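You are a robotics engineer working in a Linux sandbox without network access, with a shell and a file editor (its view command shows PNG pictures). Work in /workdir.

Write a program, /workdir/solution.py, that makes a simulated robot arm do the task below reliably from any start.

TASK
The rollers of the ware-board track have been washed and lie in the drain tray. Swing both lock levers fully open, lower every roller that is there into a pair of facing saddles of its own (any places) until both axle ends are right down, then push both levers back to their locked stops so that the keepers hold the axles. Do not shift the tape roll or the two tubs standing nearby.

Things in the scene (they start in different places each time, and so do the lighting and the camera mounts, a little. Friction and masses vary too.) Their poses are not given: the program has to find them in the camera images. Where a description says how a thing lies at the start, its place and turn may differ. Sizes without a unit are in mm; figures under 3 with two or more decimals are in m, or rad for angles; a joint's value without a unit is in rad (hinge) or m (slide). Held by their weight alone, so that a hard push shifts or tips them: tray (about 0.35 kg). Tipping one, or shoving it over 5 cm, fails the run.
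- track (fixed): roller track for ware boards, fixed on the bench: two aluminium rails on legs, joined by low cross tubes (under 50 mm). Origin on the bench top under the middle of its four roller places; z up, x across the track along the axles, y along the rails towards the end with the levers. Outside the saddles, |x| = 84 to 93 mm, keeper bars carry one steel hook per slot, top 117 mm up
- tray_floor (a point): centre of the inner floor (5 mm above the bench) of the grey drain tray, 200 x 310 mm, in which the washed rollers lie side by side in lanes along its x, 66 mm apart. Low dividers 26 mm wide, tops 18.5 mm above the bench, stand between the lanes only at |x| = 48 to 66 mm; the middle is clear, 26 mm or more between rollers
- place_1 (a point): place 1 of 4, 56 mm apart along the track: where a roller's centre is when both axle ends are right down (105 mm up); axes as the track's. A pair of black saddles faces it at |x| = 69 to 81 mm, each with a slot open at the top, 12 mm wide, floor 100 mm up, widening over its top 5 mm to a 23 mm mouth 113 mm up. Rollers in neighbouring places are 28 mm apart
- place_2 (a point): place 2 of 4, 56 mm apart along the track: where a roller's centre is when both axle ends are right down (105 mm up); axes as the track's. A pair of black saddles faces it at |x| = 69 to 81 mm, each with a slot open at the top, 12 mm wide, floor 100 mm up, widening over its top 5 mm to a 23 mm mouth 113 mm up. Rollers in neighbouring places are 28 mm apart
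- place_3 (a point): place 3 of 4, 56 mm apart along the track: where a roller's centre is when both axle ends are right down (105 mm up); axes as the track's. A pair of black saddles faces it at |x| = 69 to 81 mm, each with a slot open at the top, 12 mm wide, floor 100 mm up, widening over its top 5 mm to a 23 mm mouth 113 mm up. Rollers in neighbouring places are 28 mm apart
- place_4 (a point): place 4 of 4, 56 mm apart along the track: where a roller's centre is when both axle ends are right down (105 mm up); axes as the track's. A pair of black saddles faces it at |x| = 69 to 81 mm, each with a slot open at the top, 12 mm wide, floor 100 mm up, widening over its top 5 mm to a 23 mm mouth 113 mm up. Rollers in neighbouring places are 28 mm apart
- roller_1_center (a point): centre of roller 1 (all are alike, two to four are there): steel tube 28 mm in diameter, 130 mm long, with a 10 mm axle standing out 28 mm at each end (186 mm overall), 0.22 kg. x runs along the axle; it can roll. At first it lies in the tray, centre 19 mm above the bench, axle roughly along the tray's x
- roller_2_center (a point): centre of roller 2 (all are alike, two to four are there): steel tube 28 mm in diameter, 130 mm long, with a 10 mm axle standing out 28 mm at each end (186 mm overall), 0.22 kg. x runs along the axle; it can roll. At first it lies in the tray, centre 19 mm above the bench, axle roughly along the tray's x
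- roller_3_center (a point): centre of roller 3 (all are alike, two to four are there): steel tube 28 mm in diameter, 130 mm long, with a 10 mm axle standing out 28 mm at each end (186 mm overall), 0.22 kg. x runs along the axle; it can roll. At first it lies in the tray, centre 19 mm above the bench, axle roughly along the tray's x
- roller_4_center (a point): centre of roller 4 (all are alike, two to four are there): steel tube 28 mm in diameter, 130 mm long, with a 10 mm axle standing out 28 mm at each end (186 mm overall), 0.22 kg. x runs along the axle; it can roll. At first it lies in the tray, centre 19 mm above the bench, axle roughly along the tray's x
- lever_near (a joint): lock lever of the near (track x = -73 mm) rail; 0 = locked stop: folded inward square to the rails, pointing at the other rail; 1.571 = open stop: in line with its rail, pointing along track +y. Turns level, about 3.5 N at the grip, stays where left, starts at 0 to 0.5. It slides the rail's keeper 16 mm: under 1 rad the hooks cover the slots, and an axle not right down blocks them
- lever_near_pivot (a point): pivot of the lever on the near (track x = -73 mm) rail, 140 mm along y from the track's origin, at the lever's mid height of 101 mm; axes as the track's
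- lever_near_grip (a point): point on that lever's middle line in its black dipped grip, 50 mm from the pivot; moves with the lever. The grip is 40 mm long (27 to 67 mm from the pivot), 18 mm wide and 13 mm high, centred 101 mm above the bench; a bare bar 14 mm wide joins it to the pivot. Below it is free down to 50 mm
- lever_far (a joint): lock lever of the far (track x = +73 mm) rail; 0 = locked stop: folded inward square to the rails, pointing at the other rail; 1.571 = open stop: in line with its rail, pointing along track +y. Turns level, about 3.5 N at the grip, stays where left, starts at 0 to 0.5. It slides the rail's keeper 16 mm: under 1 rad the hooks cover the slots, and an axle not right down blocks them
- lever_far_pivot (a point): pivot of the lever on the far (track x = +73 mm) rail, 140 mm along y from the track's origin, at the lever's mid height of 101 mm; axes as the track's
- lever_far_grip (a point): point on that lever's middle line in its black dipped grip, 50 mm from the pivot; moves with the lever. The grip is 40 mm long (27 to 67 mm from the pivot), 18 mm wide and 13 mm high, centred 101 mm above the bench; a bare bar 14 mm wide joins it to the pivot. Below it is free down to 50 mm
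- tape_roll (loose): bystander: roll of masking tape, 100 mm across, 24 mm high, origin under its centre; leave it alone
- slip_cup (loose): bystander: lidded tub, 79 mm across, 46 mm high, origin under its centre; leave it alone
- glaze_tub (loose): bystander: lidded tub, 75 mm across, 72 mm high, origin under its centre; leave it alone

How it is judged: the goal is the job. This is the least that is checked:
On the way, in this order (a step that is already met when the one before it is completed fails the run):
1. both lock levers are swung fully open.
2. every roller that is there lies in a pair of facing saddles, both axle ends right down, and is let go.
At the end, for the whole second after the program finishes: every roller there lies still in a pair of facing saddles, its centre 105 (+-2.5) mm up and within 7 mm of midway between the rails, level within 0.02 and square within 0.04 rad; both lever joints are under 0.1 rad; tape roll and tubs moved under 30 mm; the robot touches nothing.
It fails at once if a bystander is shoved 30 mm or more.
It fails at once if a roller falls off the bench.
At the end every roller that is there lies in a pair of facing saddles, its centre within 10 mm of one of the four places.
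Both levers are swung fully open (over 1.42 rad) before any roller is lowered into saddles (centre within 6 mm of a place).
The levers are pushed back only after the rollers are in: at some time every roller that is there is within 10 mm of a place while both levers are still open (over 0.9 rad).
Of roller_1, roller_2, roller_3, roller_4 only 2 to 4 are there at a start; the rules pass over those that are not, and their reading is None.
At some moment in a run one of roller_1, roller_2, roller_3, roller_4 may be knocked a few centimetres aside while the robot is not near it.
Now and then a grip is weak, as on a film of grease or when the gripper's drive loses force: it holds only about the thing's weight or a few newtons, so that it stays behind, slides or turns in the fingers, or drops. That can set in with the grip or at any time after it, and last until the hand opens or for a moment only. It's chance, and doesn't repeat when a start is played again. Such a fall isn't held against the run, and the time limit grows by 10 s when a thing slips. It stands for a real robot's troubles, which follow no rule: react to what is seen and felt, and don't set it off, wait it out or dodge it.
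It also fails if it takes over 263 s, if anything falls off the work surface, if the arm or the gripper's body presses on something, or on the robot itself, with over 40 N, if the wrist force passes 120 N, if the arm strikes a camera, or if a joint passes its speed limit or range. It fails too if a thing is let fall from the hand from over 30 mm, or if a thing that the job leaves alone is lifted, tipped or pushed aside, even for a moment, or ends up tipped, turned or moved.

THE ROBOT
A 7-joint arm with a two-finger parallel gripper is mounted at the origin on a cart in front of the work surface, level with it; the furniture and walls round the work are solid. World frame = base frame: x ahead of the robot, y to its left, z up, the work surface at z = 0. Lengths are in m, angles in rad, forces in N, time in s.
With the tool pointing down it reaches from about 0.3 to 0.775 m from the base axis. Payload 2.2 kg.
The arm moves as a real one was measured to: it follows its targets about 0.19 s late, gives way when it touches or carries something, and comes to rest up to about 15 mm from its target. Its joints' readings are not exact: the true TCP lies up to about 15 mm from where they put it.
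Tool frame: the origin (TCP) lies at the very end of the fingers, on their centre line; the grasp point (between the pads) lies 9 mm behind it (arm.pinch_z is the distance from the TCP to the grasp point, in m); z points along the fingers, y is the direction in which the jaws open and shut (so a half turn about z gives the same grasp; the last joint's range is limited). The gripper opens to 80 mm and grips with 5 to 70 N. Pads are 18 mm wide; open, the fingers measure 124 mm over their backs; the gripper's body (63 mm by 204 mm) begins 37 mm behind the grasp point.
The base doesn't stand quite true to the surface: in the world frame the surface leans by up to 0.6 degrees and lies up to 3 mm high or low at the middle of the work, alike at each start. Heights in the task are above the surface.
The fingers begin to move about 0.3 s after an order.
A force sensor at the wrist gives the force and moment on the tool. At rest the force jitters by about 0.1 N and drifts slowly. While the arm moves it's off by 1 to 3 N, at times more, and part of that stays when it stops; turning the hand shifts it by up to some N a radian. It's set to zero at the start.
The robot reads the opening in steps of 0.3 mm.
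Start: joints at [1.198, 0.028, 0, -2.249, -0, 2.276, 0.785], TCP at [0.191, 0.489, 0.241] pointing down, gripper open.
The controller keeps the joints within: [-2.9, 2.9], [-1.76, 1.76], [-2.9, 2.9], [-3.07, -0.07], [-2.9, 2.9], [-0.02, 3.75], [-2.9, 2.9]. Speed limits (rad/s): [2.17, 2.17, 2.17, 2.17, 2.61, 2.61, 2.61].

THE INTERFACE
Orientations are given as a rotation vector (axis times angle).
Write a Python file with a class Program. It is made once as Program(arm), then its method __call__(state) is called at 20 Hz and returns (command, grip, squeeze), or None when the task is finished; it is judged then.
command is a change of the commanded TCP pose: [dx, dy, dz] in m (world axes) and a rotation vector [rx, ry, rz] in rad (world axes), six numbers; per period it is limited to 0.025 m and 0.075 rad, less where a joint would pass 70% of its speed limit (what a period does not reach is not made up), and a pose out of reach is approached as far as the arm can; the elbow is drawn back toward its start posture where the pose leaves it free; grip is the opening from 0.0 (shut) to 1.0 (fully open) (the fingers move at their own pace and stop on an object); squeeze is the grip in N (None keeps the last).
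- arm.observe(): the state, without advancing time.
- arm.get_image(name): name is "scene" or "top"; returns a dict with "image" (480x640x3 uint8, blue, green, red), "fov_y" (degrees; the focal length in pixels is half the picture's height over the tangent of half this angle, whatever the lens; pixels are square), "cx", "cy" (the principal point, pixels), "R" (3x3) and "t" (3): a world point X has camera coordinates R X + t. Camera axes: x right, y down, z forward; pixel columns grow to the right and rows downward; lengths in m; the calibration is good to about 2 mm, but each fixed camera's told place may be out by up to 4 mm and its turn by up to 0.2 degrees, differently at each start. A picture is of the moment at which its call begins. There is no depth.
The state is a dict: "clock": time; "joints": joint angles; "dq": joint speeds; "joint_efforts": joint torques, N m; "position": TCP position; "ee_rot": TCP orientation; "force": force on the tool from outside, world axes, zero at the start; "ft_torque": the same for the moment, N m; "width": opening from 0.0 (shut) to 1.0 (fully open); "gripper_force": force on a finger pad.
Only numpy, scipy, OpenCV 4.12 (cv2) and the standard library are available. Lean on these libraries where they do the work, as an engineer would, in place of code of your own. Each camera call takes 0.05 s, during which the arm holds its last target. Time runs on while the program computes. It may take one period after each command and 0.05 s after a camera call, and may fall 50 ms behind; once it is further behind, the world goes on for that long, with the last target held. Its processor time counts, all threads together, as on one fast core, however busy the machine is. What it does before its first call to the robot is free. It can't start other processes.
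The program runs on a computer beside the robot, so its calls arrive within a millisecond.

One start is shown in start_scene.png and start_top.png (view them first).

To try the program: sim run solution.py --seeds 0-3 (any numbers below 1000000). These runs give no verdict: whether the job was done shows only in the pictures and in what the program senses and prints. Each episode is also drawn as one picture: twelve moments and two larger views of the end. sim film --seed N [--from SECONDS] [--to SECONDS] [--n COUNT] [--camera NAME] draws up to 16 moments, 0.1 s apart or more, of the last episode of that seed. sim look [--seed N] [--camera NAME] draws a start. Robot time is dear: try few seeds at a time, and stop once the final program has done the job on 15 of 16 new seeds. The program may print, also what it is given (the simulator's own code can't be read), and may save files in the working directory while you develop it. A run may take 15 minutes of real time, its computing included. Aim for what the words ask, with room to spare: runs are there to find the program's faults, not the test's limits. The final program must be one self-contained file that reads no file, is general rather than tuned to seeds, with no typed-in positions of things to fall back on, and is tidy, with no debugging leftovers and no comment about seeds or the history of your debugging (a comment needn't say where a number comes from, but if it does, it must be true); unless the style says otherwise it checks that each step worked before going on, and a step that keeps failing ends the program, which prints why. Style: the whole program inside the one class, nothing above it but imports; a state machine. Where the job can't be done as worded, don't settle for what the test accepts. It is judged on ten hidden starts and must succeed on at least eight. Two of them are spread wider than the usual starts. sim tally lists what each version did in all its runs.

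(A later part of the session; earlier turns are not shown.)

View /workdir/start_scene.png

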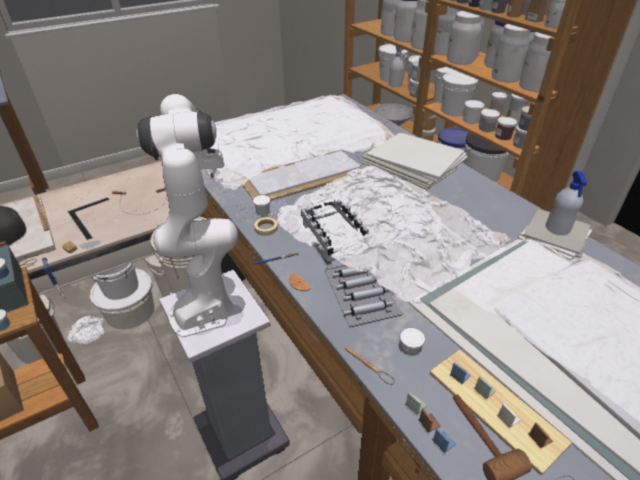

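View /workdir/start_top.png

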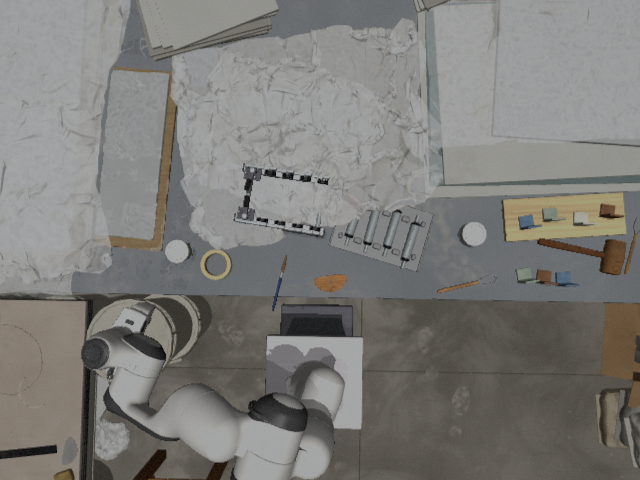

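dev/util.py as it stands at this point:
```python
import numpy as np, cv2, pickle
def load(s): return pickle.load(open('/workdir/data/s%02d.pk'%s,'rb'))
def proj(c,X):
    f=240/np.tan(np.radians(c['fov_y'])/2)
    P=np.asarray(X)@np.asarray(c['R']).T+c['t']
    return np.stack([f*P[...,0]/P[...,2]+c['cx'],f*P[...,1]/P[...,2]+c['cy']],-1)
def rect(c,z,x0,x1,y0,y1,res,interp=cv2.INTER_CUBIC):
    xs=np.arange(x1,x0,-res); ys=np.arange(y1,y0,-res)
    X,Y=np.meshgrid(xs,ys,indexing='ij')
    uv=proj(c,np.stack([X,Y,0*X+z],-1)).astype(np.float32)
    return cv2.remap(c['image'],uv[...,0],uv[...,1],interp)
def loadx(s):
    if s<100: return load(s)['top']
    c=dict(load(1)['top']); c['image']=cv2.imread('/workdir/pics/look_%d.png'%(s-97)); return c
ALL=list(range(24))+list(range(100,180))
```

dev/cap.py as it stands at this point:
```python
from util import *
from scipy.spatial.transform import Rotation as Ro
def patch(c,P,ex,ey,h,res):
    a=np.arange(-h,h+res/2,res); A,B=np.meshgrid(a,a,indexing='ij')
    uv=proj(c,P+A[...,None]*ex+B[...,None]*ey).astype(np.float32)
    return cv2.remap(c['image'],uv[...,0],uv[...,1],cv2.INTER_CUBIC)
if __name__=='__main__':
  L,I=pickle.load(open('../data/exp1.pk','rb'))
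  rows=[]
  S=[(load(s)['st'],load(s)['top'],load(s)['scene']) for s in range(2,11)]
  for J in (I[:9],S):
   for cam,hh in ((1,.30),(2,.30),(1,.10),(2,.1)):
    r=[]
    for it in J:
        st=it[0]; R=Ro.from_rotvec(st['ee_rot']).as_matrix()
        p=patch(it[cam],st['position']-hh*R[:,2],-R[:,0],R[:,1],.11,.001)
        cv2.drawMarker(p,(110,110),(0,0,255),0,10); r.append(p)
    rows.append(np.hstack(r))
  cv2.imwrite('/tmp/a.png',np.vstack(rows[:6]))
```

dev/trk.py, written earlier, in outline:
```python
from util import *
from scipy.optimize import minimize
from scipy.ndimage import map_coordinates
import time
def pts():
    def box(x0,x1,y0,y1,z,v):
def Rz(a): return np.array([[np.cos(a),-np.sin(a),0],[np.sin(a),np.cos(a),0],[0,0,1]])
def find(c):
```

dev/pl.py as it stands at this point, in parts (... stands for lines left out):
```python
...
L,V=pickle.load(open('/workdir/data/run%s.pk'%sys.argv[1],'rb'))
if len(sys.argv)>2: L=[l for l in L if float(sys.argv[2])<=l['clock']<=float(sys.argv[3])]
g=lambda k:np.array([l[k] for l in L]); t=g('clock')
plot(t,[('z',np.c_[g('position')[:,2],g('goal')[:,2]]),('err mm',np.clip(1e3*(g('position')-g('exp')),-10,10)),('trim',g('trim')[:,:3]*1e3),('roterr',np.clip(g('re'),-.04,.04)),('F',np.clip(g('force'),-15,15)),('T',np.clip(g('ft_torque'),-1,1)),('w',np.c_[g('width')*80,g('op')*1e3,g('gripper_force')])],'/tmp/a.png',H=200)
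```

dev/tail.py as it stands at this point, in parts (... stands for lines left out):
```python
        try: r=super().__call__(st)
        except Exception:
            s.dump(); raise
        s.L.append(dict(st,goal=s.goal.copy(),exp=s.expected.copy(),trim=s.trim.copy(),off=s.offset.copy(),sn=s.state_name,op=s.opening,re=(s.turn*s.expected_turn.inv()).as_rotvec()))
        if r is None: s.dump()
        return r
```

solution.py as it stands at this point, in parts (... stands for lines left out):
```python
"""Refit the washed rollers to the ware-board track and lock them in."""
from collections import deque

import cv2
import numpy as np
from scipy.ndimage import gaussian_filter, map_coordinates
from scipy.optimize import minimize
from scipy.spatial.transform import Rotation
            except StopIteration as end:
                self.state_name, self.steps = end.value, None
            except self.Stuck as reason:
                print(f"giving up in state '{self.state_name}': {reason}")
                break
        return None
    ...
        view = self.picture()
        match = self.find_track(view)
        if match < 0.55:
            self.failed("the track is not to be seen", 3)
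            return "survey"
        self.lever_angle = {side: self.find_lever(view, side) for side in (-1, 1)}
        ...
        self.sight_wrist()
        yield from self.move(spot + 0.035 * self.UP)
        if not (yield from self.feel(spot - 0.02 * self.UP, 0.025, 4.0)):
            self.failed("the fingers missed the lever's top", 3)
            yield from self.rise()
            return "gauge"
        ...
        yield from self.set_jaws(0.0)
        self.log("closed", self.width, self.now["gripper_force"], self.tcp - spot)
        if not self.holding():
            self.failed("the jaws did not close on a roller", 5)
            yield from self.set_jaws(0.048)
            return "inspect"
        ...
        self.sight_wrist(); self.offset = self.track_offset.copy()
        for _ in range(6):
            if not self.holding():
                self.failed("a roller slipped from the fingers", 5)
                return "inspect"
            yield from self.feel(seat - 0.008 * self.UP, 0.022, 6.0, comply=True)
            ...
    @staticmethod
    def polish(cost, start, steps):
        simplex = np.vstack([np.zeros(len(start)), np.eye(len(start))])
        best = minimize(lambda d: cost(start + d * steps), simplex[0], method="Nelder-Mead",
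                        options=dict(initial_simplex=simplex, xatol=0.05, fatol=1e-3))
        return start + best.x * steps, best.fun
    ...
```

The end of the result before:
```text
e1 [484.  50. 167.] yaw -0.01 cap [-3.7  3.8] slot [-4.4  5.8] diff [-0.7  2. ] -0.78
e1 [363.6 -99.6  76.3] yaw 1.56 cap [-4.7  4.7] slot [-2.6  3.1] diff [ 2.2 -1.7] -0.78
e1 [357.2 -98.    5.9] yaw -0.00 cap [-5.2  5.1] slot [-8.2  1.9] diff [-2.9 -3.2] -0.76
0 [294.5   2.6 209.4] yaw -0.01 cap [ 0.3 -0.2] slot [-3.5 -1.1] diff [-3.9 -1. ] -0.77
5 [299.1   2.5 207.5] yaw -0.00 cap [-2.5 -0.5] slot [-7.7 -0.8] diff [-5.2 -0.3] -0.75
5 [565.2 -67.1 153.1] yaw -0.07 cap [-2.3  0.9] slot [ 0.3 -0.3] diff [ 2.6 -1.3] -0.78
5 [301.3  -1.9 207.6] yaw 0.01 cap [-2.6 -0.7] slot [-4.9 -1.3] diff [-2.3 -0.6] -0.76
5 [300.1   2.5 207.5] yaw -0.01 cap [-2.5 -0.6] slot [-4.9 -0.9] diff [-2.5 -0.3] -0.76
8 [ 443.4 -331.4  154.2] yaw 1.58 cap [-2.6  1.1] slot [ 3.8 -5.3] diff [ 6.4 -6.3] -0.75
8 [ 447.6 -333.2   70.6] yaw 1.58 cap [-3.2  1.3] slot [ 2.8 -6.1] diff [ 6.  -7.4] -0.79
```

```bash
cd /workdir; cat > solution.py <<'E'
"""Refit the washed rollers to the ware-board track and lock them in.

Positions are kept as the top camera sees them, with heights above the bench.
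`offset` turns the arm's own TCP reading into that frame. It is felt on the
lock levers, and carried over to the tray by sighting the dark cap on the wrist.
"""
from collections import Counter, deque
from itertools import product

import cv2
import numpy as np
from scipy.ndimage import gaussian_filter, map_coordinates
from scipy.optimize import minimize
from scipy.spatial.transform import Rotation


class Program:
    """State machine. Each `state_*` method is a generator that yields once per
    control period and returns the name of the next state:

    survey -> gauge -> unlock -> inspect -> (pick -> seat -> inspect)* -> lock -> inspect -> done

    Every step leads back to `inspect`, which checks its result in the picture.
    """

    DT = 0.05
    UP = np.array([0.0, 0.0, 1.0])

    # Track, in its own frame.
    PLACES_Y = (-0.084, -0.028, 0.028, 0.084)
    SEAT_Z = 0.105
    PIVOT_X, PIVOT_Y = 0.073, 0.140
    LEVER_TOP, LEVER_HALF_WIDTH = 0.1075, 0.009
    LEVER_OPEN = np.pi / 2
    TRACK_END_Y = -0.115
    TRACK_BOXES = np.array([                  # low and high corners, mirrored in x
        [[0.069, -0.115, 0.000], [0.093, 0.172, 0.117]],    # rail, legs, saddles, keeper
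        [[0.045, 0.111, 0.085], [0.083, 0.207, 0.112]],     # lever plate, open lever
        [[0.000, -0.100, 0.000], [0.069, -0.080, 0.048]],   # cross tubes
        [[0.000, 0.138, 0.000], [0.069, 0.158, 0.048]]])

    # Roller.
    RADIUS = 0.014
    HALF_LENGTH = 0.093
    CAP_X = 0.0605                            # centre to the middle of a black end cap
    TRAY_Z = 0.019                            # height of its centre in the tray

    # Robot.
    JAW_SPAN = 0.080
    TIP_HALF = np.array([0.0085, 0.013])      # shut fingertips, along tool x and y
    SENSOR_BACK = 0.21                        # TCP to the point the moment is taken about
    WRIST_CAP_BACK, WRIST_CAP_RADIUS = 0.290, 0.032
    BENCH_SLOPE = np.array([0.010, 0.009, 0.0])   # lean of the bench in the arm's readings
    LAG_PERIODS = 5
    TRIM_LIMIT = np.array([0.03] * 3 + [0.1] * 3)

    # Motion.
    LOOK_POINT = np.array([0.30, 0.0, 0.20])  # keeps the arm out of the top camera's way
    TRAVEL_Z = 0.150
    PUSH_RADIUS, PUSH_Z = 0.051, 0.097
    GRASP_DEPTH = 0.011                       # roller centre behind the fingertips
    FIRM, LIGHT = 60.0, 12.0

    class Stuck(Exception):
        """A step keeps failing."""

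    def __init__(self, arm):
        self.arm = arm
        self.state_name, self.steps = "survey", None
        self.failures = Counter()

        self.now = None
        self.opening, self.squeeze = 0.0, self.FIRM
        self.trim = np.zeros(6)
        self.resting = False
        self.wrenches = deque(maxlen=6)
        self.zero = np.zeros(6)

        self.offset = np.zeros(3)
        self.track_offset = np.zeros(3)
        self.wrist_on_track = np.zeros(3)

        self.count = 0                        # most rollers seen at once
        self.filled = set()                   # places in which a roller was felt right down
        self.bad_spots = []                   # grasp points at which the fingers were stopped
        self.end_model = self.roller_model(whole=False)
        self.whole_model = self.roller_model(whole=True)

    def __call__(self, state):
        self.sense(state)
        while self.state_name != "done":
            if self.steps is None:
                self.steps = getattr(self, "state_" + self.state_name)()
            try:
                next(self.steps)
                return self.servo(), self.opening / self.JAW_SPAN, self.squeeze
            except StopIteration as end:
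                self.state_name, self.steps = end.value, None
            except self.Stuck as reason:
                print(f"giving up in state '{self.state_name}': {reason}")
                self.state_name = "done"
        return None

    def log(self, *a): pass  #DEV
    def before_release(self, seat): yield  #DEV
    def failed(self, what, limit):
        """Report a failed step; end the program when it has failed `limit` times."""
        self.failures[what] += 1
        if self.failures[what] >= limit:
            raise self.Stuck(f"{what} ({limit} times)")
        print(f"{self.now['clock']:.1f} s: {what}; trying again")

    # ---------------------------------------------------------------- states

    def state_survey(self):
        """Find the track and its levers, and count the rollers."""
        yield from self.wait(0.1)
        view = self.picture()
        if not self.find_track(view):
            self.failed("the track is not to be seen", 3)
            return "survey"
        self.find_levers(view)
        self.count = min(len(self.find_rollers(view)), len(self.PLACES_Y))
        self.log("track", self.origin, self.yaw, self.lever_angle, self.count)  #DEV
        return "gauge"

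    def state_gauge(self):
        """Feel the arm's error in z on the near lever's top, and in y at its locked stop."""
        top = self.lever_point(-1, self.lever_angle[-1], 0.0, self.LEVER_TOP)
        yield from self.rise()
        yield from self.move(top + 0.045 * self.UP, self.hand(self.yaw))
        yield from self.wait(0.3)
        self.wrist_on_track = self.sight_wrist(np.zeros(3))
        self.offset[:2] = self.wrist_on_track[:2]
        yield from self.move(top + 0.035 * self.UP)
        if not (yield from self.feel(top - 0.020 * self.UP, 0.025, 4.0)):
            self.failed("the fingers missed the lever's top", 3)
            return "gauge"
        self.offset[2] += self.LEVER_TOP - self.tcp[2]
        self.wrist_on_track = self.sight_wrist(self.wrist_on_track)
        error = yield from self.swing(-1, 0.0, margin=0.014)
        if error is None:
            self.failed("the near lever's locked stop was not felt", 3)
            return "gauge"
        self.offset -= error
        self.track_offset = self.offset.copy()
        self.log("gauge", self.offset, self.wrist_on_track)  #DEV
        return "unlock"

    def state_unlock(self):
        """Swing both levers open; their open stops give the arm's error in x."""
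        self.opening, self.offset = 0.0, self.track_offset.copy()
        errors = []
        for side in (-1, 1):
            if self.lever_angle[side] < 1.47:
                errors.append((yield from self.swing(side, self.LEVER_OPEN)))
        errors = [error for error in errors if error is not None]
        if errors:
            self.track_offset -= np.mean(errors, axis=0)
        self.log("unlock", errors, self.track_offset, self.track_offset - self.wrist_on_track)  #DEV
        return "inspect"

    def state_inspect(self):
        """Stand aside, look at the levers and the rollers, and choose the next step."""
        yield from self.rise()
        self.opening = 0.0
        yield from self.move(self.LOOK_POINT, self.hand(0.0))
        yield from self.wait(0.2)
        view = self.picture()
        self.find_levers(view)
        rollers = self.find_rollers(view)
        self.filled &= {self.place_of(roller) for roller in rollers}
        loose = [roller for roller in rollers if self.place_of(roller) not in self.filled]
        self.log("inspect", self.lever_angle, self.filled, [np.r_[self.in_track(c), y - self.yaw] for c, y in rollers])  #DEV
        if len(self.filled) == len(self.PLACES_Y) or (not loose and len(self.filled) >= max(self.count, 2)):
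            if max(self.lever_angle.values()) > 0.07:
                return "lock"
            print(f"{len(self.filled)} rollers are seated and both levers are locked")
            return "done"
        if not loose:
            self.failed("a roller is missing from the picture", 3)
            return "inspect"
        if min(self.lever_angle.values()) < 1.45:
            self.failed("a lever is not fully open", 4)
            return "unlock"
        self.count = min(max(self.count, len(rollers)), len(self.PLACES_Y))
        self.grasp = min((self.plan_grasp(view, roller, rollers) for roller in loose), key=lambda g: g["cost"])
        self.place = self.choose_place(self.grasp["roller"], rollers)
        self.log("plan", self.grasp, self.place)  #DEV
        return "pick"

    def state_pick(self):
        """Feel for the roller's top with shut fingers, then straddle, grip and lift it."""
        (centre, yaw), shift = self.grasp["roller"], self.grasp["shift"]
        hand = self.hand(yaw, self.grasp["tilt"])
        along, _, down = hand.as_matrix().T
        spot = centre + shift * along
        above = spot - max(self.TRAVEL_Z - spot[2], 0.060) * down

        self.offset, self.squeeze = self.track_offset.copy(), self.FIRM
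        yield from self.move(above, hand)
        yield from self.wait(0.25)
        if not (yield from self.feel(spot - 0.055 * down, 0.10, 8.0)):
            self.offset = self.track_offset + self.sight_wrist(self.wrist_on_track) - self.wrist_on_track
            yield from self.move(spot - 0.052 * down)
            if not (yield from self.feel(spot + 0.002 * down, 0.025, 3.5)):
                self.failed("the roller is not where it was seen", 5)
                yield from self.move(above)
                return "inspect"
        sunk = (self.tcp - spot) @ down + self.RADIUS
        centre, spot = centre + sunk * down, spot + sunk * down
        self.log("top", sunk, self.offset - self.track_offset)  #DEV
        if self.place_of(self.grasp["roller"]) is not None and abs(centre[2] - self.SEAT_Z) < 0.0025:
            self.filled.add(self.place_of(self.grasp["roller"]))
            return "inspect"

        self.opening = self.grasp["opening"]
        yield from self.move(spot - (self.RADIUS + 0.006) * down)
        yield from self.await_jaws()
        yield from self.feel(spot + self.GRASP_DEPTH * down, 0.025, 6.0)
        self.log("straddle", (self.tcp - spot) @ down, self.tcp - spot, self.load()[0])  #DEV
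        if (self.tcp - spot) @ down < 0.004:
            self.bad_spots.append(spot)
            self.failed("the fingers were stopped above the roller's middle", 6)
            yield from self.move(above)
            return "inspect"
        if not (yield from self.grip()):
            yield from self.move(above)
            return "inspect"
        self.in_hand = hand.inv().apply(centre - self.tcp) * [1.0, 0.0, 1.0]
        self.log("closed", self.width, self.tcp - spot, self.in_hand)  #DEV

        clear = self.way_out(centre, yaw)
        if clear.any():
            yield from self.move(spot + 0.012 * self.UP)
            yield from self.feel(spot + 0.012 * self.UP + clear, 0.04, 12.0)
        yield from self.move(above + clear)
        return "seat"

    def state_seat(self):
        """Carry the roller over its place, lower it until it is right down, and let go."""
        half_turns = np.round((self.grasp["roller"][1] - self.yaw) / np.pi)
        hand = self.hand(self.yaw + half_turns * np.pi)
        seat = self.on_track(0.0, self.PLACES_Y[self.place], self.SEAT_Z) - hand.apply(self.in_hand)
        across, forward, _ = self.axes.T
        self.offset = self.track_offset.copy()
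        if self.holding():
            yield from self.move(seat + 0.050 * self.UP, hand)
            yield from self.wait(0.2)
        for attempt in range(1, 7):
            if not self.holding():
                self.failed("a roller slipped from the fingers", 6)
                break
            yield from self.feel(seat - 0.007 * self.UP, 0.022, 6.0)
            yield from self.wait(0.15)
            high_side = -np.sign(self.load()[1] @ forward)
            self.log("seat", self.axes.T @ (self.tcp - seat), self.axes.T @ self.load()[0], self.axes.T @ self.load()[1])  #DEV
            if 0.003 < self.tcp[2] - seat[2] < 0.010 or attempt == 6:
                yield from self.press_home(seat)
                self.log("pressed", self.axes.T @ (self.tcp - seat))  #DEV
            if self.tcp[2] - seat[2] < 0.003:
                if self.holding() and self.tcp[2] - seat[2] > -0.004:
                    yield from self.before_release(seat)  #DEV
                    self.filled.add(self.place)
                break
            if attempt < 6:
                seat -= 0.004 * high_side * across
                self.squeeze = self.FIRM
                yield from self.move(np.r_[seat[:2], self.tcp[2] + 0.022])
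        else:
            self.failed("a roller does not go down into its saddles", 3)
        self.opening = 0.040
        yield from self.await_jaws()
        return "inspect"

    def state_lock(self):
        """Push both levers to their locked stops; if one is blocked, check every roller anew."""
        self.opening, self.offset = 0.0, self.track_offset.copy()
        if max(self.lever_angle.values()) < 1.45:
            self.failed("a lever is short of its locked stop", 3)
        for side in (-1, 1):
            if self.lever_angle[side] > 0.07 and (yield from self.swing(side, 0.0)) is None:
                self.failed("a lever could not be locked", 3)
                self.filled.clear()
                self.lever_angle[side] = 0.0 if False else self.lever_angle[side]  #DEV
                break
        return "inspect"

    # ---------------------------------------------------------------- skills

    def swing(self, side, stop, margin=0.008):
        """Push a lever to the stop at angle `stop` with the shut fingertips.

        Returns how far from its expected place the stop was felt, or None if it was not reached.
        """
        start = self.lever_angle[side]
        way = 1.0 if stop > 0.0 else -1.0

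        def tip(angle, gap=0.0):
            reach = self.LEVER_HALF_WIDTH + self.TIP_HALF @ np.abs([np.sin(angle), np.cos(angle)])
            return self.lever_point(side, angle, -way * (reach + gap), self.PUSH_Z)

        yield from self.rise(self.PUSH_Z + 0.035)
        yield from self.move(tip(start, margin) + 0.035 * self.UP, self.hand(self.yaw))
        yield from self.wait(0.25)
        if (yield from self.feel(tip(start, margin), 0.04, 6.0)):
            return None
        for angle in np.arange(start - way * margin / self.PUSH_RADIUS, stop - way * 0.2, way * 0.8 * self.DT):
            self.goal = self.reading_of(tip(angle))
            yield
            if np.linalg.norm(self.load()[0][:2]) > 16.0:
                break
        else:
            yield from self.feel(tip(stop, -0.020), 0.015, 10.0, tare=False)
        normal = (tip(stop, -1.0) - tip(stop))
        error = (self.tcp - tip(stop)) @ normal
        self.log("swing", side, stop, error, self.in_track(self.tcp), self.axes.T @ self.load()[0])  #DEV
        self.rest()
        yield from self.move(self.tcp - 0.012 * normal)
        yield from self.wait(0.15)
        if abs(error) > margin + 0.004:
            return None
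        self.lever_angle[side] = stop
        return error * normal

    def grip(self):
        """Shut the jaws; return whether they hold a roller firmly. If not, they are left open."""
        for _ in range(2):
            self.opening = 0.0
            yield from self.await_jaws()
            on_roller = self.holding()
            if on_roller and self.now["gripper_force"] > 0.5 * self.FIRM:
                return True
            self.opening = self.grasp["opening"]
            yield from self.await_jaws()
            self.failed("the grip is weak" if on_roller else "the jaws did not close on a roller", 6)
            if not on_roller:
                break
        return False

    def holding(self):
        return abs(self.width - 2 * self.RADIUS) < 0.004

    def press_home(self, seat):
        """Press on with a light grip, so that a roller held aslant swivels level."""
        self.squeeze = self.LIGHT
        yield from self.wait(0.5)
        yield from self.feel(seat - 0.004 * self.UP, 0.012, 7.0, tare=False)

    def await_jaws(self):
        """Wait until the fingers have answered the last order and stand still."""
        yield from self.wait(0.45)
        for _ in range(20):
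            before = self.width
            yield from self.wait(0.1)
            if abs(self.width - before) < 0.0004:
                return

    # -------------------------------------------------------------- planning

    def place_of(self, roller):
        """Index of the place in which a roller appears to lie, or None."""
        centre, yaw = roller
        x, y, z = self.in_track(centre)
        for index, place_y in enumerate(self.PLACES_Y):
            if z > 0.08 and abs(x) < 0.007 and abs(y - place_y) < 0.004 and abs(np.sin(yaw - self.yaw)) < 0.05:
                return index
        return None

    def choose_place(self, roller, rollers):
        """Fill towards the tray, so that no roller is carried over a seated one."""
        others = [self.in_track(other[0]) for other in rollers if other is not roller]
        free = [index for index, place_y in enumerate(self.PLACES_Y) if index not in self.filled
                and not any(z > 0.08 and abs(y - place_y) < 0.035 for _, y, z in others)]
        free = free or [index for index in range(len(self.PLACES_Y)) if index not in self.filled]
        return free[:self.count - len(self.filled)][-1]

    def plan_grasp(self, view, roller, rollers):
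        """Choose the grasp's shift along the roller, its tilt about it and the jaws' opening,
        so that the hand stays clear of the track and the fingers land on free ground."""
        centre, yaw = roller
        others = [other for other in rollers if other is not roller]
        outline = [(x, y) for x in (-0.0315, 0.0315) for y in np.linspace(-0.102, 0.102, 15)]
        outline += [(x, y) for x in (-0.016, 0.0, 0.016) for y in (-0.102, 0.102)]
        body = np.array([(x, y, -z) for x, y in outline for z in np.arange(0.037, 0.16, 0.015)])
        sole = np.array(list(product(np.linspace(-0.011, 0.011, 9), np.linspace(0.0, 0.012, 5), [0.0])))
        plans = []
        for shift, tilt, opening in product(np.arange(-0.035, 0.036, 0.005), (0.0, -0.15, 0.15, -0.3, 0.3),
                                            (0.046, 0.037)):
            hand = self.hand(yaw, tilt)
            spot = centre + hand.apply([shift, 0.0, 0.0])
            finger = sole + [0.0, opening / 2, 0.0]
            fingers = spot + hand.apply(np.vstack([finger, -finger]))
            cost = abs(shift) / 0.035 + abs(tilt) / 0.15 + (0.046 - opening) / 0.009
            cost += max(0.0, 0.010 - self.clearance(spot + hand.apply(body), others)) / 0.001
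            cost += max(0.0, 0.004 - self.clearance(fingers, others)) / 0.002
            cost += 3.0 * sum(np.linalg.norm((spot - bad)[:2]) < 0.012 for bad in self.bad_spots)
            if centre[2] < 0.08:
                cost += self.clutter(view, fingers, yaw)
            plans.append(dict(cost=cost, roller=roller, shift=shift, tilt=tilt, opening=opening))
        plan = min(plans, key=lambda p: p["cost"])
        plan["cost"] += np.linalg.norm(centre - self.origin) / 0.04 - (100.0 if centre[2] > 0.08 else 0.0)
        return plan

    def clearance(self, points, rollers):
        """Least distance from the points to the track and the given rollers; negative inside."""
        local = self.in_track(points)
        local[:, 0] = np.abs(local[:, 0])
        outside = np.maximum(self.TRACK_BOXES[:, :1] - local, local - self.TRACK_BOXES[:, 1:])
        gaps = [outside.max(axis=2).min()]
        for centre, yaw in rollers:
            x, y, z = ((points - centre) @ self.flat_turn(yaw)).T
            gaps.append(np.maximum(np.hypot(y, z) - self.RADIUS, np.abs(x) - self.HALF_LENGTH).min())
        return min(gaps)

    def clutter(self, view, points, yaw):
        """Strength of the edges that cross the fingers' ground; dividers show up so."""
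        step = 0.002 * self.flat_turn(yaw)[:, 0]
        ground = points * [1.0, 1.0, 0.0] + self.TRAY_Z * self.UP
        return 30.0 * np.abs(self.shade(view, ground + step) - self.shade(view, ground - step)).mean()

    def way_out(self, centre, yaw):
        """Level move that frees a roller lying under a rail; zero for any other."""
        axle = self.in_track(centre + np.outer(np.linspace(-1, 1, 25) * self.HALF_LENGTH, self.flat_turn(yaw)[:, 0]))
        under_rail = (np.abs(np.abs(axle[:, 0]) - 0.081) < 0.02) & (axle[:, 2] < 0.06)
        overlap = np.max(axle[under_rail, 1] + self.RADIUS + 0.008 - self.TRACK_END_Y, initial=0.0)
        return -overlap * self.axes[:, 1]

    # ---------------------------------------------------------------- motion

    def sense(self, state):
        self.turn = Rotation.from_rotvec(state["ee_rot"])
        if self.now is None:
            self.goal = self.sent = np.array(state["position"])
            self.goal_turn = self.sent_turn = self.turn
            self.history = deque([(self.goal, self.goal_turn)], maxlen=self.LAG_PERIODS + 1)
        self.now = state
        self.width = state["width"] * self.JAW_SPAN
        self.wrenches.append(np.r_[state["force"], state["ft_torque"]])

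    def servo(self):
        """Command for this period: the goal pose plus a PI trim against joint friction."""
        self.history.append((self.goal, self.goal_turn))
        due, due_turn = self.history[0]
        behind = np.r_[due - self.now["position"], (due_turn * self.turn.inv()).as_rotvec()]
        pace = np.linalg.norm(self.goal - due) / 0.04 + (self.goal_turn * due_turn.inv()).magnitude() / 0.1
        behind *= 0.0 if self.resting else 1.0 / (1.0 + pace ** 2)
        self.trim = np.clip(self.trim + 0.15 * behind, -self.TRIM_LIMIT, self.TRIM_LIMIT)
        push = self.trim + 0.4 * behind
        shift = self.goal + push[:3] - self.sent
        twist = (Rotation.from_rotvec(push[3:]) * self.goal_turn * self.sent_turn.inv()).as_rotvec()
        shift *= 0.024 / max(np.linalg.norm(shift), 0.024)
        twist *= 0.070 / max(np.linalg.norm(twist), 0.070)
        self.sent = self.sent + shift
        self.sent_turn = Rotation.from_rotvec(twist) * self.sent_turn
        return np.r_[shift, twist]

    def wait(self, seconds):
        for _ in range(round(seconds / self.DT)):
            yield

    def move(self, point, turn=None):
        """Glide to a point, and to an orientation if one is given."""
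        self.resting = False
        start, start_turn = self.goal, self.goal_turn
        shift = self.reading_of(point) - start
        twist = np.zeros(3) if turn is None else (turn * start_turn.inv()).as_rotvec()
        length = np.linalg.norm(shift)
        seconds = max(length / 0.25, np.sqrt(length / 0.2), np.linalg.norm(twist) / 0.7, self.DT)
        for u in np.linspace(0.0, 1.0, int(np.ceil(seconds / self.DT)) + 1)[1:]:
            share = u * u * (3.0 - 2.0 * u)
            self.goal = start + share * shift
            self.goal_turn = Rotation.from_rotvec(share * twist) * start_turn
            yield

    def rise(self, height=TRAVEL_Z):
        point = self.place_from(self.goal)
        if point[2] < height:
            yield from self.move(np.r_[point[:2], height])

    def feel(self, point, speed, limit, tare=True):
        """Move steadily to a point; stop and return True if more than `limit` N resist."""
        if tare:
            self.zero = np.mean(self.wrenches, axis=0)
        self.resting = False
        shift = self.reading_of(point) - self.goal
        length = max(np.linalg.norm(shift), 1e-6)
        steps = int(np.ceil(length / (speed * self.DT)))
        for step in range(steps + self.LAG_PERIODS + 1):
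            if step < steps:
                self.goal = self.goal + shift / steps
            yield
            force = self.load()[0]
            if -force @ shift / length > limit or np.linalg.norm(force) > limit + 12.0:
                self.rest()
                return True
        return False

    def rest(self):
        """Stay where the arm is, without trimming against what it touches."""
        self.goal = np.array(self.now["position"])
        self.history.extend([(self.goal, self.goal_turn)] * self.history.maxlen)
        self.resting = True

    def load(self):
        """Force, and moment about the TCP, since the last tare."""
        force, moment = np.split(self.wrenches[-1] - self.zero, 2)
        return force, moment - np.cross(self.turn.apply([0.0, 0.0, self.SENSOR_BACK]), force)

    # -------------------------------------------------------------- geometry

    @property
    def tcp(self):
        return self.place_from(self.now["position"])

    def place_from(self, reading):
        return reading + self.offset - (self.BENCH_SLOPE @ (reading - self.origin)) * self.UP

    def reading_of(self, point):
        return point - self.offset + (self.BENCH_SLOPE @ (point - self.offset - self.origin)) * self.UP

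    @staticmethod
    def flat_turn(yaw):
        c, s = np.cos(yaw), np.sin(yaw)
        return np.array([[c, -s, 0.0], [s, c, 0.0], [0.0, 0.0, 1.0]])

    @staticmethod
    def hand(yaw, tilt=0.0):
        """Tool pointing down with its x axis at `yaw`, tilted about that axis."""
        return Rotation.from_euler("xz", [np.pi + tilt, yaw])

    def on_track(self, x, y, z):
        return self.origin + np.stack(np.broadcast_arrays(x, y, z), axis=-1) @ self.axes.T

    def in_track(self, points):
        return (points - self.origin) @ self.axes

    def lever_point(self, side, angle, lead, z, radius=PUSH_RADIUS):
        """Point `radius` along a lever (side -1 near, +1 far) and `lead` to its opening side."""
        inward = radius * np.cos(angle) - lead * np.sin(angle)
        forward = radius * np.sin(angle) + lead * np.cos(angle)
        return self.on_track(side * (self.PIVOT_X - inward), self.PIVOT_Y + forward, z)

    # ---------------------------------------------------------------- vision

    def picture(self):
        state = self.arm.observe()
        view = dict(self.arm.get_image("top"), state=state)
        view["grey"] = view["image"].mean(axis=2, dtype=np.float32)
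        view["eye"] = -view["R"].T @ view["t"]
        return view

    @staticmethod
    def sample(view, points):
        """Grey levels at which the world points are seen."""
        seen = points @ view["R"].T + view["t"]
        focal = 0.5 * view["grey"].shape[0] / np.tan(np.radians(view["fov_y"]) / 2)
        rows = focal * seen[..., 1] / seen[..., 2] + view["cy"]
        columns = focal * seen[..., 0] / seen[..., 2] + view["cx"]
        return map_coordinates(view["grey"], [rows, columns], order=1, mode="nearest")

    def shade(self, view, points):
        """Log grey levels, whose differences depend little on the lighting."""
        return np.log(self.sample(view, points) + 10.0)

    def plan_view(self, view, z, step):
        """Grid over the part of the bench that the arm can reach, at height z, and its shades."""
        x, y = np.mgrid[0.24:0.82:step, -0.62:0.50:step]
        points = np.stack([x, y, np.full_like(x, z)], axis=-1)
        return points, self.shade(view, points)

    @staticmethod
    def polish(cost, start, steps):
        simplex = np.vstack([np.zeros(len(start)), np.eye(len(start))])
        best = minimize(lambda d: cost(start + d * steps), simplex[0], method="Nelder-Mead",
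                        options=dict(initial_simplex=simplex, xatol=0.05, fatol=1e-3))
        return start + best.x * steps, best.fun

    def find_track(self, view):
        """Match black saddles, bright rail between them and keeper bars; True on success."""
        patches = [(70, 80, y - 15, y + 15, 110, -1.0) for y in (-84, -28, 28, 84)]
        patches += [(68, 80, y - 8, y + 8, 100, 1.0) for y in (-56, 0, 56)]
        patches += [(84, 90, -110, 110, 112, 0.6)]
        model = np.array([(side * x, y, z, tone) for x0, x1, y0, y1, z, tone in patches for side in (-1, 1)
                          for x in range(x0, x1 + 1, 2) for y in range(y0, y1 + 1, 2)])
        points, tones = model[:, :3] / 1000.0, model[:, 3] - model[:, 3].mean()
        step, half = 0.003, 50
        grid, image = self.plan_view(view, 0.11, step)
        guesses = []
        for yaw in np.arange(-0.9, 0.91, 0.03):
            cells = np.round(points @ self.flat_turn(yaw).T / step).astype(int) + half
            kernel = np.zeros((2 * half + 1,) * 2, np.float32)
            np.add.at(kernel, (cells[:, 0], cells[:, 1]), tones)
            _, peak, _, (column, row) = cv2.minMaxLoc(cv2.filter2D(image, -1, kernel))
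            guesses.append((peak, *grid[row, column, :2], yaw))

        def cost(pose):
            placed = points @ self.flat_turn(pose[2]).T + [pose[0], pose[1], 0.0]
            return -np.corrcoef(self.shade(view, placed), tones)[0, 1]

        pose, value = self.polish(cost, np.array(max(guesses)[1:]), np.array([0.002, 0.002, 0.02]))
        self.origin, self.yaw, self.axes = np.r_[pose[:2], 0.0], pose[2], self.flat_turn(pose[2])
        return -value > 0.55

    def find_levers(self, view):
        """Each lever lies at the angle at which its grip's outline is darkest."""
        angles = np.arange(-0.1, 1.7, 0.01)
        angle, radius, lead = np.meshgrid(angles, np.arange(0.036, 0.064, 0.002),
                                          np.arange(-0.009, 0.0091, 0.002), indexing="ij")
        self.lever_angle = {}
        for side in (-1, 1):
            shades = self.shade(view, self.lever_point(side, angle, lead, 0.103, radius))
            self.lever_angle[side] = angles[np.argmin(shades.mean(axis=(1, 2)))]

    def sight_wrist(self, default):
        """Level offset of the wrist's dark cap from where the joints put it, or `default`."""
        view = self.picture()
        state = view["state"]
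        told = state["position"] - Rotation.from_rotvec(state["ee_rot"]).apply([0.0, 0.0, self.WRIST_CAP_BACK])
        angle = np.linspace(0.0, 2 * np.pi, 60, endpoint=False)
        ring = np.stack([np.cos(angle), np.sin(angle), np.zeros_like(angle)], axis=-1)

        def cost(errors):
            centres = told + np.pad(np.atleast_2d(errors), ((0, 0), (0, 1)))[:, None]
            rim = self.shade(view, centres + (self.WRIST_CAP_RADIUS + 0.002) * ring)
            cap = self.shade(view, centres + (self.WRIST_CAP_RADIUS - 0.002) * ring)
            return np.squeeze((cap - rim).mean(axis=1))

        grid = np.mgrid[-0.026:0.0261:0.002, -0.026:0.0261:0.002].reshape(2, -1).T
        error, value = self.polish(cost, grid[np.argmin(cost(grid))], np.full(2, 0.001))
        self.log("wrist", error, value)  #DEV
        return np.r_[error, 0.0] if -value > 0.2 else default

    def roller_model(self, whole):
        """Points on a roller, or on its last third, and the image layers seen there:
        ground, black cap, steel, steel lit from above, steel lit from one side, one-sided shadow."""
        u, v = np.mgrid[-100:100.1:0.5, -22:22.1:0.5]
        from_cap = abs(u) - 1000 * self.CAP_X
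        radius = np.where(from_cap < 3.5, 14.0, 5.0)
        solid = (abs(v) < radius) & (abs(u) < 1000 * self.HALF_LENGTH)
        cap = solid & (abs(from_cap) < 3.5)
        steel = solid & ~cap
        sine = np.clip(v / radius, -1.0, 1.0)
        layers = [np.ones_like(u), cap, steel, steel * np.sqrt(1 - sine ** 2), steel * sine,
                  ~solid * np.sign(v) * (from_cap < 3.5)]
        used = np.zeros(u.shape, bool)
        used[::4, ::3] = True
        if whole:
            used &= (abs(v) < radius + np.where(from_cap < -8, 4.5, -2.0)) & (from_cap < 22)
        else:
            used &= (abs(v) < radius + 4.5) & (u > 15) & (from_cap < 35)
        basis = np.stack([gaussian_filter(a.astype(float), 3.2, mode="nearest")[used] for a in layers], axis=1)
        bulge = np.where(abs(from_cap) < 8, np.sqrt(np.clip(14.0 ** 2 - v ** 2, 0.0, None)), 0.0)
        return np.stack([u[used], v[used], bulge[used]], axis=1) / 1000.0, basis, np.linalg.pinv(basis)

    def find_end_candidates(self, view):
        """Dark bands with a round tube on one side and an axle on the other: (point, outward yaw)."""
        grid, image = self.plan_view(view, 0.025, 0.002)
        reach = 22
        dark = cv2.morphologyEx(image, cv2.MORPH_BLACKHAT, np.ones((13, 13))) > 0.4
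        dark[:reach] = dark[-reach:] = dark[:, :reach] = dark[:, -reach:] = False
        cells = np.flatnonzero(dark)
        x, y = np.mgrid[-reach:reach + 1, -reach:reach + 1]
        yaws = np.arange(36) * np.pi / 18
        scores = []
        for yaw in yaws:
            u, v = 2 * (x * np.cos(yaw) + y * np.sin(yaw)), 2 * (y * np.cos(yaw) - x * np.sin(yaw))

            def mean(u0, u1, v0, v1):
                box = (u > u0) & (u < u1) & (v > v0) & (v < v1)
                return image.take(cells + (x[box] * image.shape[1] + y[box])[:, None]).mean(axis=0)

            cap, tube, axle = mean(-2.5, 2.5, -9, 9), mean(-40, -8, -4, 4), mean(8, 26, -3, 3)
            beside = np.minimum(mean(-3, 3, 17, 22), mean(-3, 3, -22, -17))
            flanks = mean(-40, -8, 10.5, 13.5), mean(-40, -8, -13.5, -10.5)
            scores.append(np.minimum.reduce([
                (tube - cap) / 0.8, (axle - cap) / 0.7, (beside - cap) / 0.5 + 0.3,
                (tube - sum(flanks) / 2) / 0.25, (tube - np.maximum(*flanks)) / 0.2 + 0.7]))
        best, heading = np.zeros((2, *image.shape), np.float32)
        best[dark], heading[dark] = np.max(scores, axis=0), yaws[np.argmax(scores, axis=0)]
        peaks = (best == cv2.dilate(best, np.ones((7, 7)))) & (best > 0.45)
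        return zip(grid[peaks], heading[peaks])

    def fit_roller(self, view, model, cap, yaw):
        """Fit a roller model, starting with an end cap at `cap`: (misfit, centre, yaw).
        The misfit is 1 where the fit shows no dark cap on a round tube."""
        points, basis, inverse = model
        points = points - [self.CAP_X, 0.0, 0.0]

        def greys(pose):
            anchor = np.array([pose[0], pose[1], cap[2]])
            along = np.array([np.cos(pose[2]), np.sin(pose[2]), 0.0])
            facing = view["eye"] - anchor - along * ((view["eye"] - anchor) @ along)
            facing /= np.linalg.norm(facing)
            return self.sample(view, anchor + points @ [along, np.cross(facing, along), facing])

        def cost(pose):
            grey = greys(pose)
            return np.var(grey - basis @ (inverse @ grey)) / (np.var(grey) + 1e-6)

        across = self.flat_turn(yaw)[:2, 1]
        starts = [np.r_[cap[:2] + side * across, yaw + turn]
                  for side in np.arange(-2, 3) * 0.003 for turn in np.arange(-3, 4) * 0.07]
        pose, misfit = self.polish(cost, min(starts, key=cost), np.array([0.0015, 0.0015, 0.04]))
        ground, black, steel, gloss = (inverse @ greys(pose))[:4]
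        crest = ground + steel + gloss
        self.dbg = (misfit, (ground + black) / crest, gloss / crest)  #DEV
        if ground + black > 0.55 * crest or gloss < 0.05 * crest:
            misfit = 1.0
        return misfit, np.r_[pose[:2], cap[2]] - self.CAP_X * self.flat_turn(pose[2])[:, 0], pose[2]

    def find_rollers(self, view):
        """All rollers in the picture, as (centre, yaw). One end is enough away from the track,
        where the other may be hidden; on the track, whose parts look alike, the whole must fit."""
        fits = []
        for point, yaw in self.find_end_candidates(view):
            low, high = (point + (view["eye"] - point) * (z - point[2]) / (view["eye"][2] - point[2])
                         for z in (self.TRAY_Z, self.SEAT_Z))
            x, y, _ = self.in_track(high)
            if abs(x) < 0.12 and self.TRACK_END_Y - 0.015 < y < 0.23:
                fit = min((self.fit_roller(view, self.whole_model, cap, yaw) for cap in (high, low)),
                          key=lambda f: f[0])
            else:
                fit = self.fit_roller(view, self.end_model, low, yaw)
            fits.append(fit)
        found = []
        for misfit, centre, yaw in sorted(fits, key=lambda f: f[0]):
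            if misfit > 0.22:
                break
            cap = centre + self.CAP_X * self.flat_turn(yaw)[:, 0]
            twin = next((r for r in found if np.linalg.norm((r["centre"] - centre)[:2]) < 0.022), None)
            if twin is None:
                found.append(dict(centre=centre, cap=cap, yaw=yaw))
            elif abs(np.linalg.norm(twin["cap"] - cap) - 2 * self.CAP_X) < 0.006:
                span = twin["cap"] - cap
                twin.update(centre=cap + span / 2, yaw=np.arctan2(span[1], span[0]))
        return [(r["centre"], (r["yaw"] + 1.2) % np.pi - 1.2) for r in found]
E
sed -i 's/exp=s.expected.copy()/exp=s.history[0][0].copy()/; s/s.expected_turn.inv()/s.history[0][1].inv()/' dev/tail.py
cd dev; cat > tv.py <<'E'
import sys; sys.path.insert(0,'/workdir')
from util import *; from solution import Program
import time,glob
from cap import patch
from trk import Rz
def prep(c):
    v=dict(c); v['grey']=v['image'].mean(2,dtype=np.float32); v['eye']=-v['R'].T@v['t']; return v
class Q(Program):
    def fit_roller(s,view,model,cap,yaw):
        r=super().fit_roller(view,model,cap,yaw); s.fits.append((r[0],*s.dbg,model is s.whole_model,r[1],r[2])); return r
def work(job):
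    cv2.setNumThreads(1); P=Q(None); out=[]
    if isinstance(job,int): V=[loadx(job)]
    else: V=[v for v in pickle.load(open(job,'rb'))[1] if v['sn'] in('survey','inspect')]
    ok=P.find_track(prep(V[0]))
    for i,v in enumerate(V):
        v=prep(v); P.fits=[]; t=time.process_time(); R=P.find_rollers(v); t=time.process_time()-t
        G=[P.plan_grasp(v,r,R) for r in R]; P.find_levers(v)
        F=[(f,patch(v,f[5],Rz(f[6])[:,1],Rz(f[6])[:,0],.1,.001)[65:-66,:200]) for f in P.fits if f[0]<.45]
        im=rect(v,.06,.3,.72,-.52,.34,.002)
        for (c,y),g in zip(R,G):
            e=v['eye']; q=lambda p:(lambda p:(int((.34-p[1])*500),int((.72-p[0])*500)))(p+(e-p)*(.06-p[2])/(e[2]-p[2]))
            a=Rz(y)[:,0]; cv2.line(im,q(c-.093*a),q(c+.093*a),(0,0,255) if c[2]<.08 else (255,0,0)); cv2.circle(im,q(c+g['shift']*a),3,(0,255,0) if g['tilt']==0 else (0,255,255))
        name=str(job).split('/')[-1][:-3]+'.%d'%i if not isinstance(job,int) else str(job)
        cv2.putText(im,'%s n=%d'%(name,len(R)),(2,14),0,.5,(0,0,255))
        out.append((name,t,R,G,F,im,ok,[P.place_of(r) for r in R]))
    return out
if __name__=='__main__':
    from multiprocessing import Pool
    jobs=(ALL if 'all' in sys.argv else [])+[f for a in sys.argv[1:] for f in sorted(glob.glob('../data/run%s.pk'%a))]
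    O=sum(Pool(4).map(work,jobs),[]); pickle.dump(O,open('/tmp/tv.pk','wb'))
    print('time',np.mean([o[1] for o in O]),max(o[1] for o in O)); print(' '.join('%s:%d'%(o[0],len(o[2])) for o in O))
    for o in O:
        for g in o[3]:
            if g['tilt'] or abs(g['shift'])>.011 or g['opening']<.04: print(o[0],'%.3f %.2f %.3f cost %.1f'%(g['shift'],g['tilt'],g['opening'],g['cost']))
    F=sorted([(f,im,o[0]) for o in O for f,im in o[4] if f[0]>.17 or f[4]],key=lambda x:(not x[0][4],x[0][0]))[:200]; ims=[]
    for f,im,n in F:
        im=im.copy(); cv2.putText(im,'%s %.2f %.2f %.2f %s'%(n,*f[1:4],'W%d'%(f[5][2]*1e3) if f[4] else ''),(0,9),0,.36,(0,0,255)); ims.append(im)
    ims+=[ims[0]*0]*(-len(ims)%10); cv2.imwrite('/tmp/a.png',np.vstack([np.hstack(ims[i:i+10]) for i in range(0,len(ims),10)]))
    ims=[o[5] for o in O]; ims+=[ims[0]*0]*(-len(ims)%5)
    for k in range(0,len(ims),45): cv2.imwrite('/tmp/m%d.png'%(k//45),np.vstack([np.hstack(ims[i:i+5]) for i in range(k,min(k+45,len(ims)),5)]))
E
OMP_NUM_THREADS=1 python3 tv.py all 5 8
```

View /tmp/a.png

```text
time 1.528706648521739 2.2447366210000013
0:3 1:4 2:4 3:3 4:3 5:5 6:3 7:3 8:2 9:4 10:2 11:3 12:4 13:4 14:2 15:4 16:3 17:4 18:2 19:3 20:2 21:4 22:4 23:2 100:4 101:4 102:3 103:4 104:3 105:2 106:2 107:3 108:4 109:2 110:3 111:4 112:2 113:2 114:2 115:3 116:2 117:4 118:3 119:4 120:3 121:3 122:4 123:2 124:3 125:2 126:4 127:4 128:5 129:4 130:2 131:3 132:4 133:4 134:4 135:3 136:2 137:4 138:4 139:4 140:3 141:2 142:4 143:3 144:4 145:3 146:2 147:3 148:3 149:4 150:4 151:2 152:4 153:3 154:4 155:3 156:4 157:4 158:2 159:3 160:2 161:4 162:2 163:4 164:4 165:3 166:4 167:4 168:3 169:3 170:3 171:2 172:2 173:2 174:3 175:2 176:3 177:3 178:3 179:3 run5.0:5 run5.1:4 run5.2:4 run5.3:4 run5.4:2 run5.5:1 run5.6:0 run5.7:0 run8.0:2 run8.1:2 run8.2:2
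2 0.020 0.00 0.046 cost 7.3
4 0.000 0.15 0.046 cost 6.2
14 0.020 0.15 0.046 cost 6.7
15 -0.005 0.30 0.046 cost 15.8
18 -0.015 0.15 0.046 cost 7.4
21 -0.020 0.00 0.046 cost 6.8
22 0.000 0.15 0.046 cost 6.4
103 0.020 0.00 0.046 cost 6.9
103 0.025 0.00 0.046 cost 7.4
110 -0.020 0.00 0.046 cost 8.2
125 0.000 0.15 0.046 cost 6.4
136 0.015 0.00 0.046 cost 7.5
139 -0.025 0.00 0.046 cost 8.2
142 0.015 0.00 0.046 cost 6.2
150 0.010 0.15 0.046 cost 6.5
154 0.000 0.15 0.046 cost 6.0
157 -0.025 0.00 0.046 cost 7.1
158 0.035 0.15 0.046 cost 8.1
175 0.035 0.15 0.046 cost 13.0
179 0.000 0.15 0.046 cost 6.3
```

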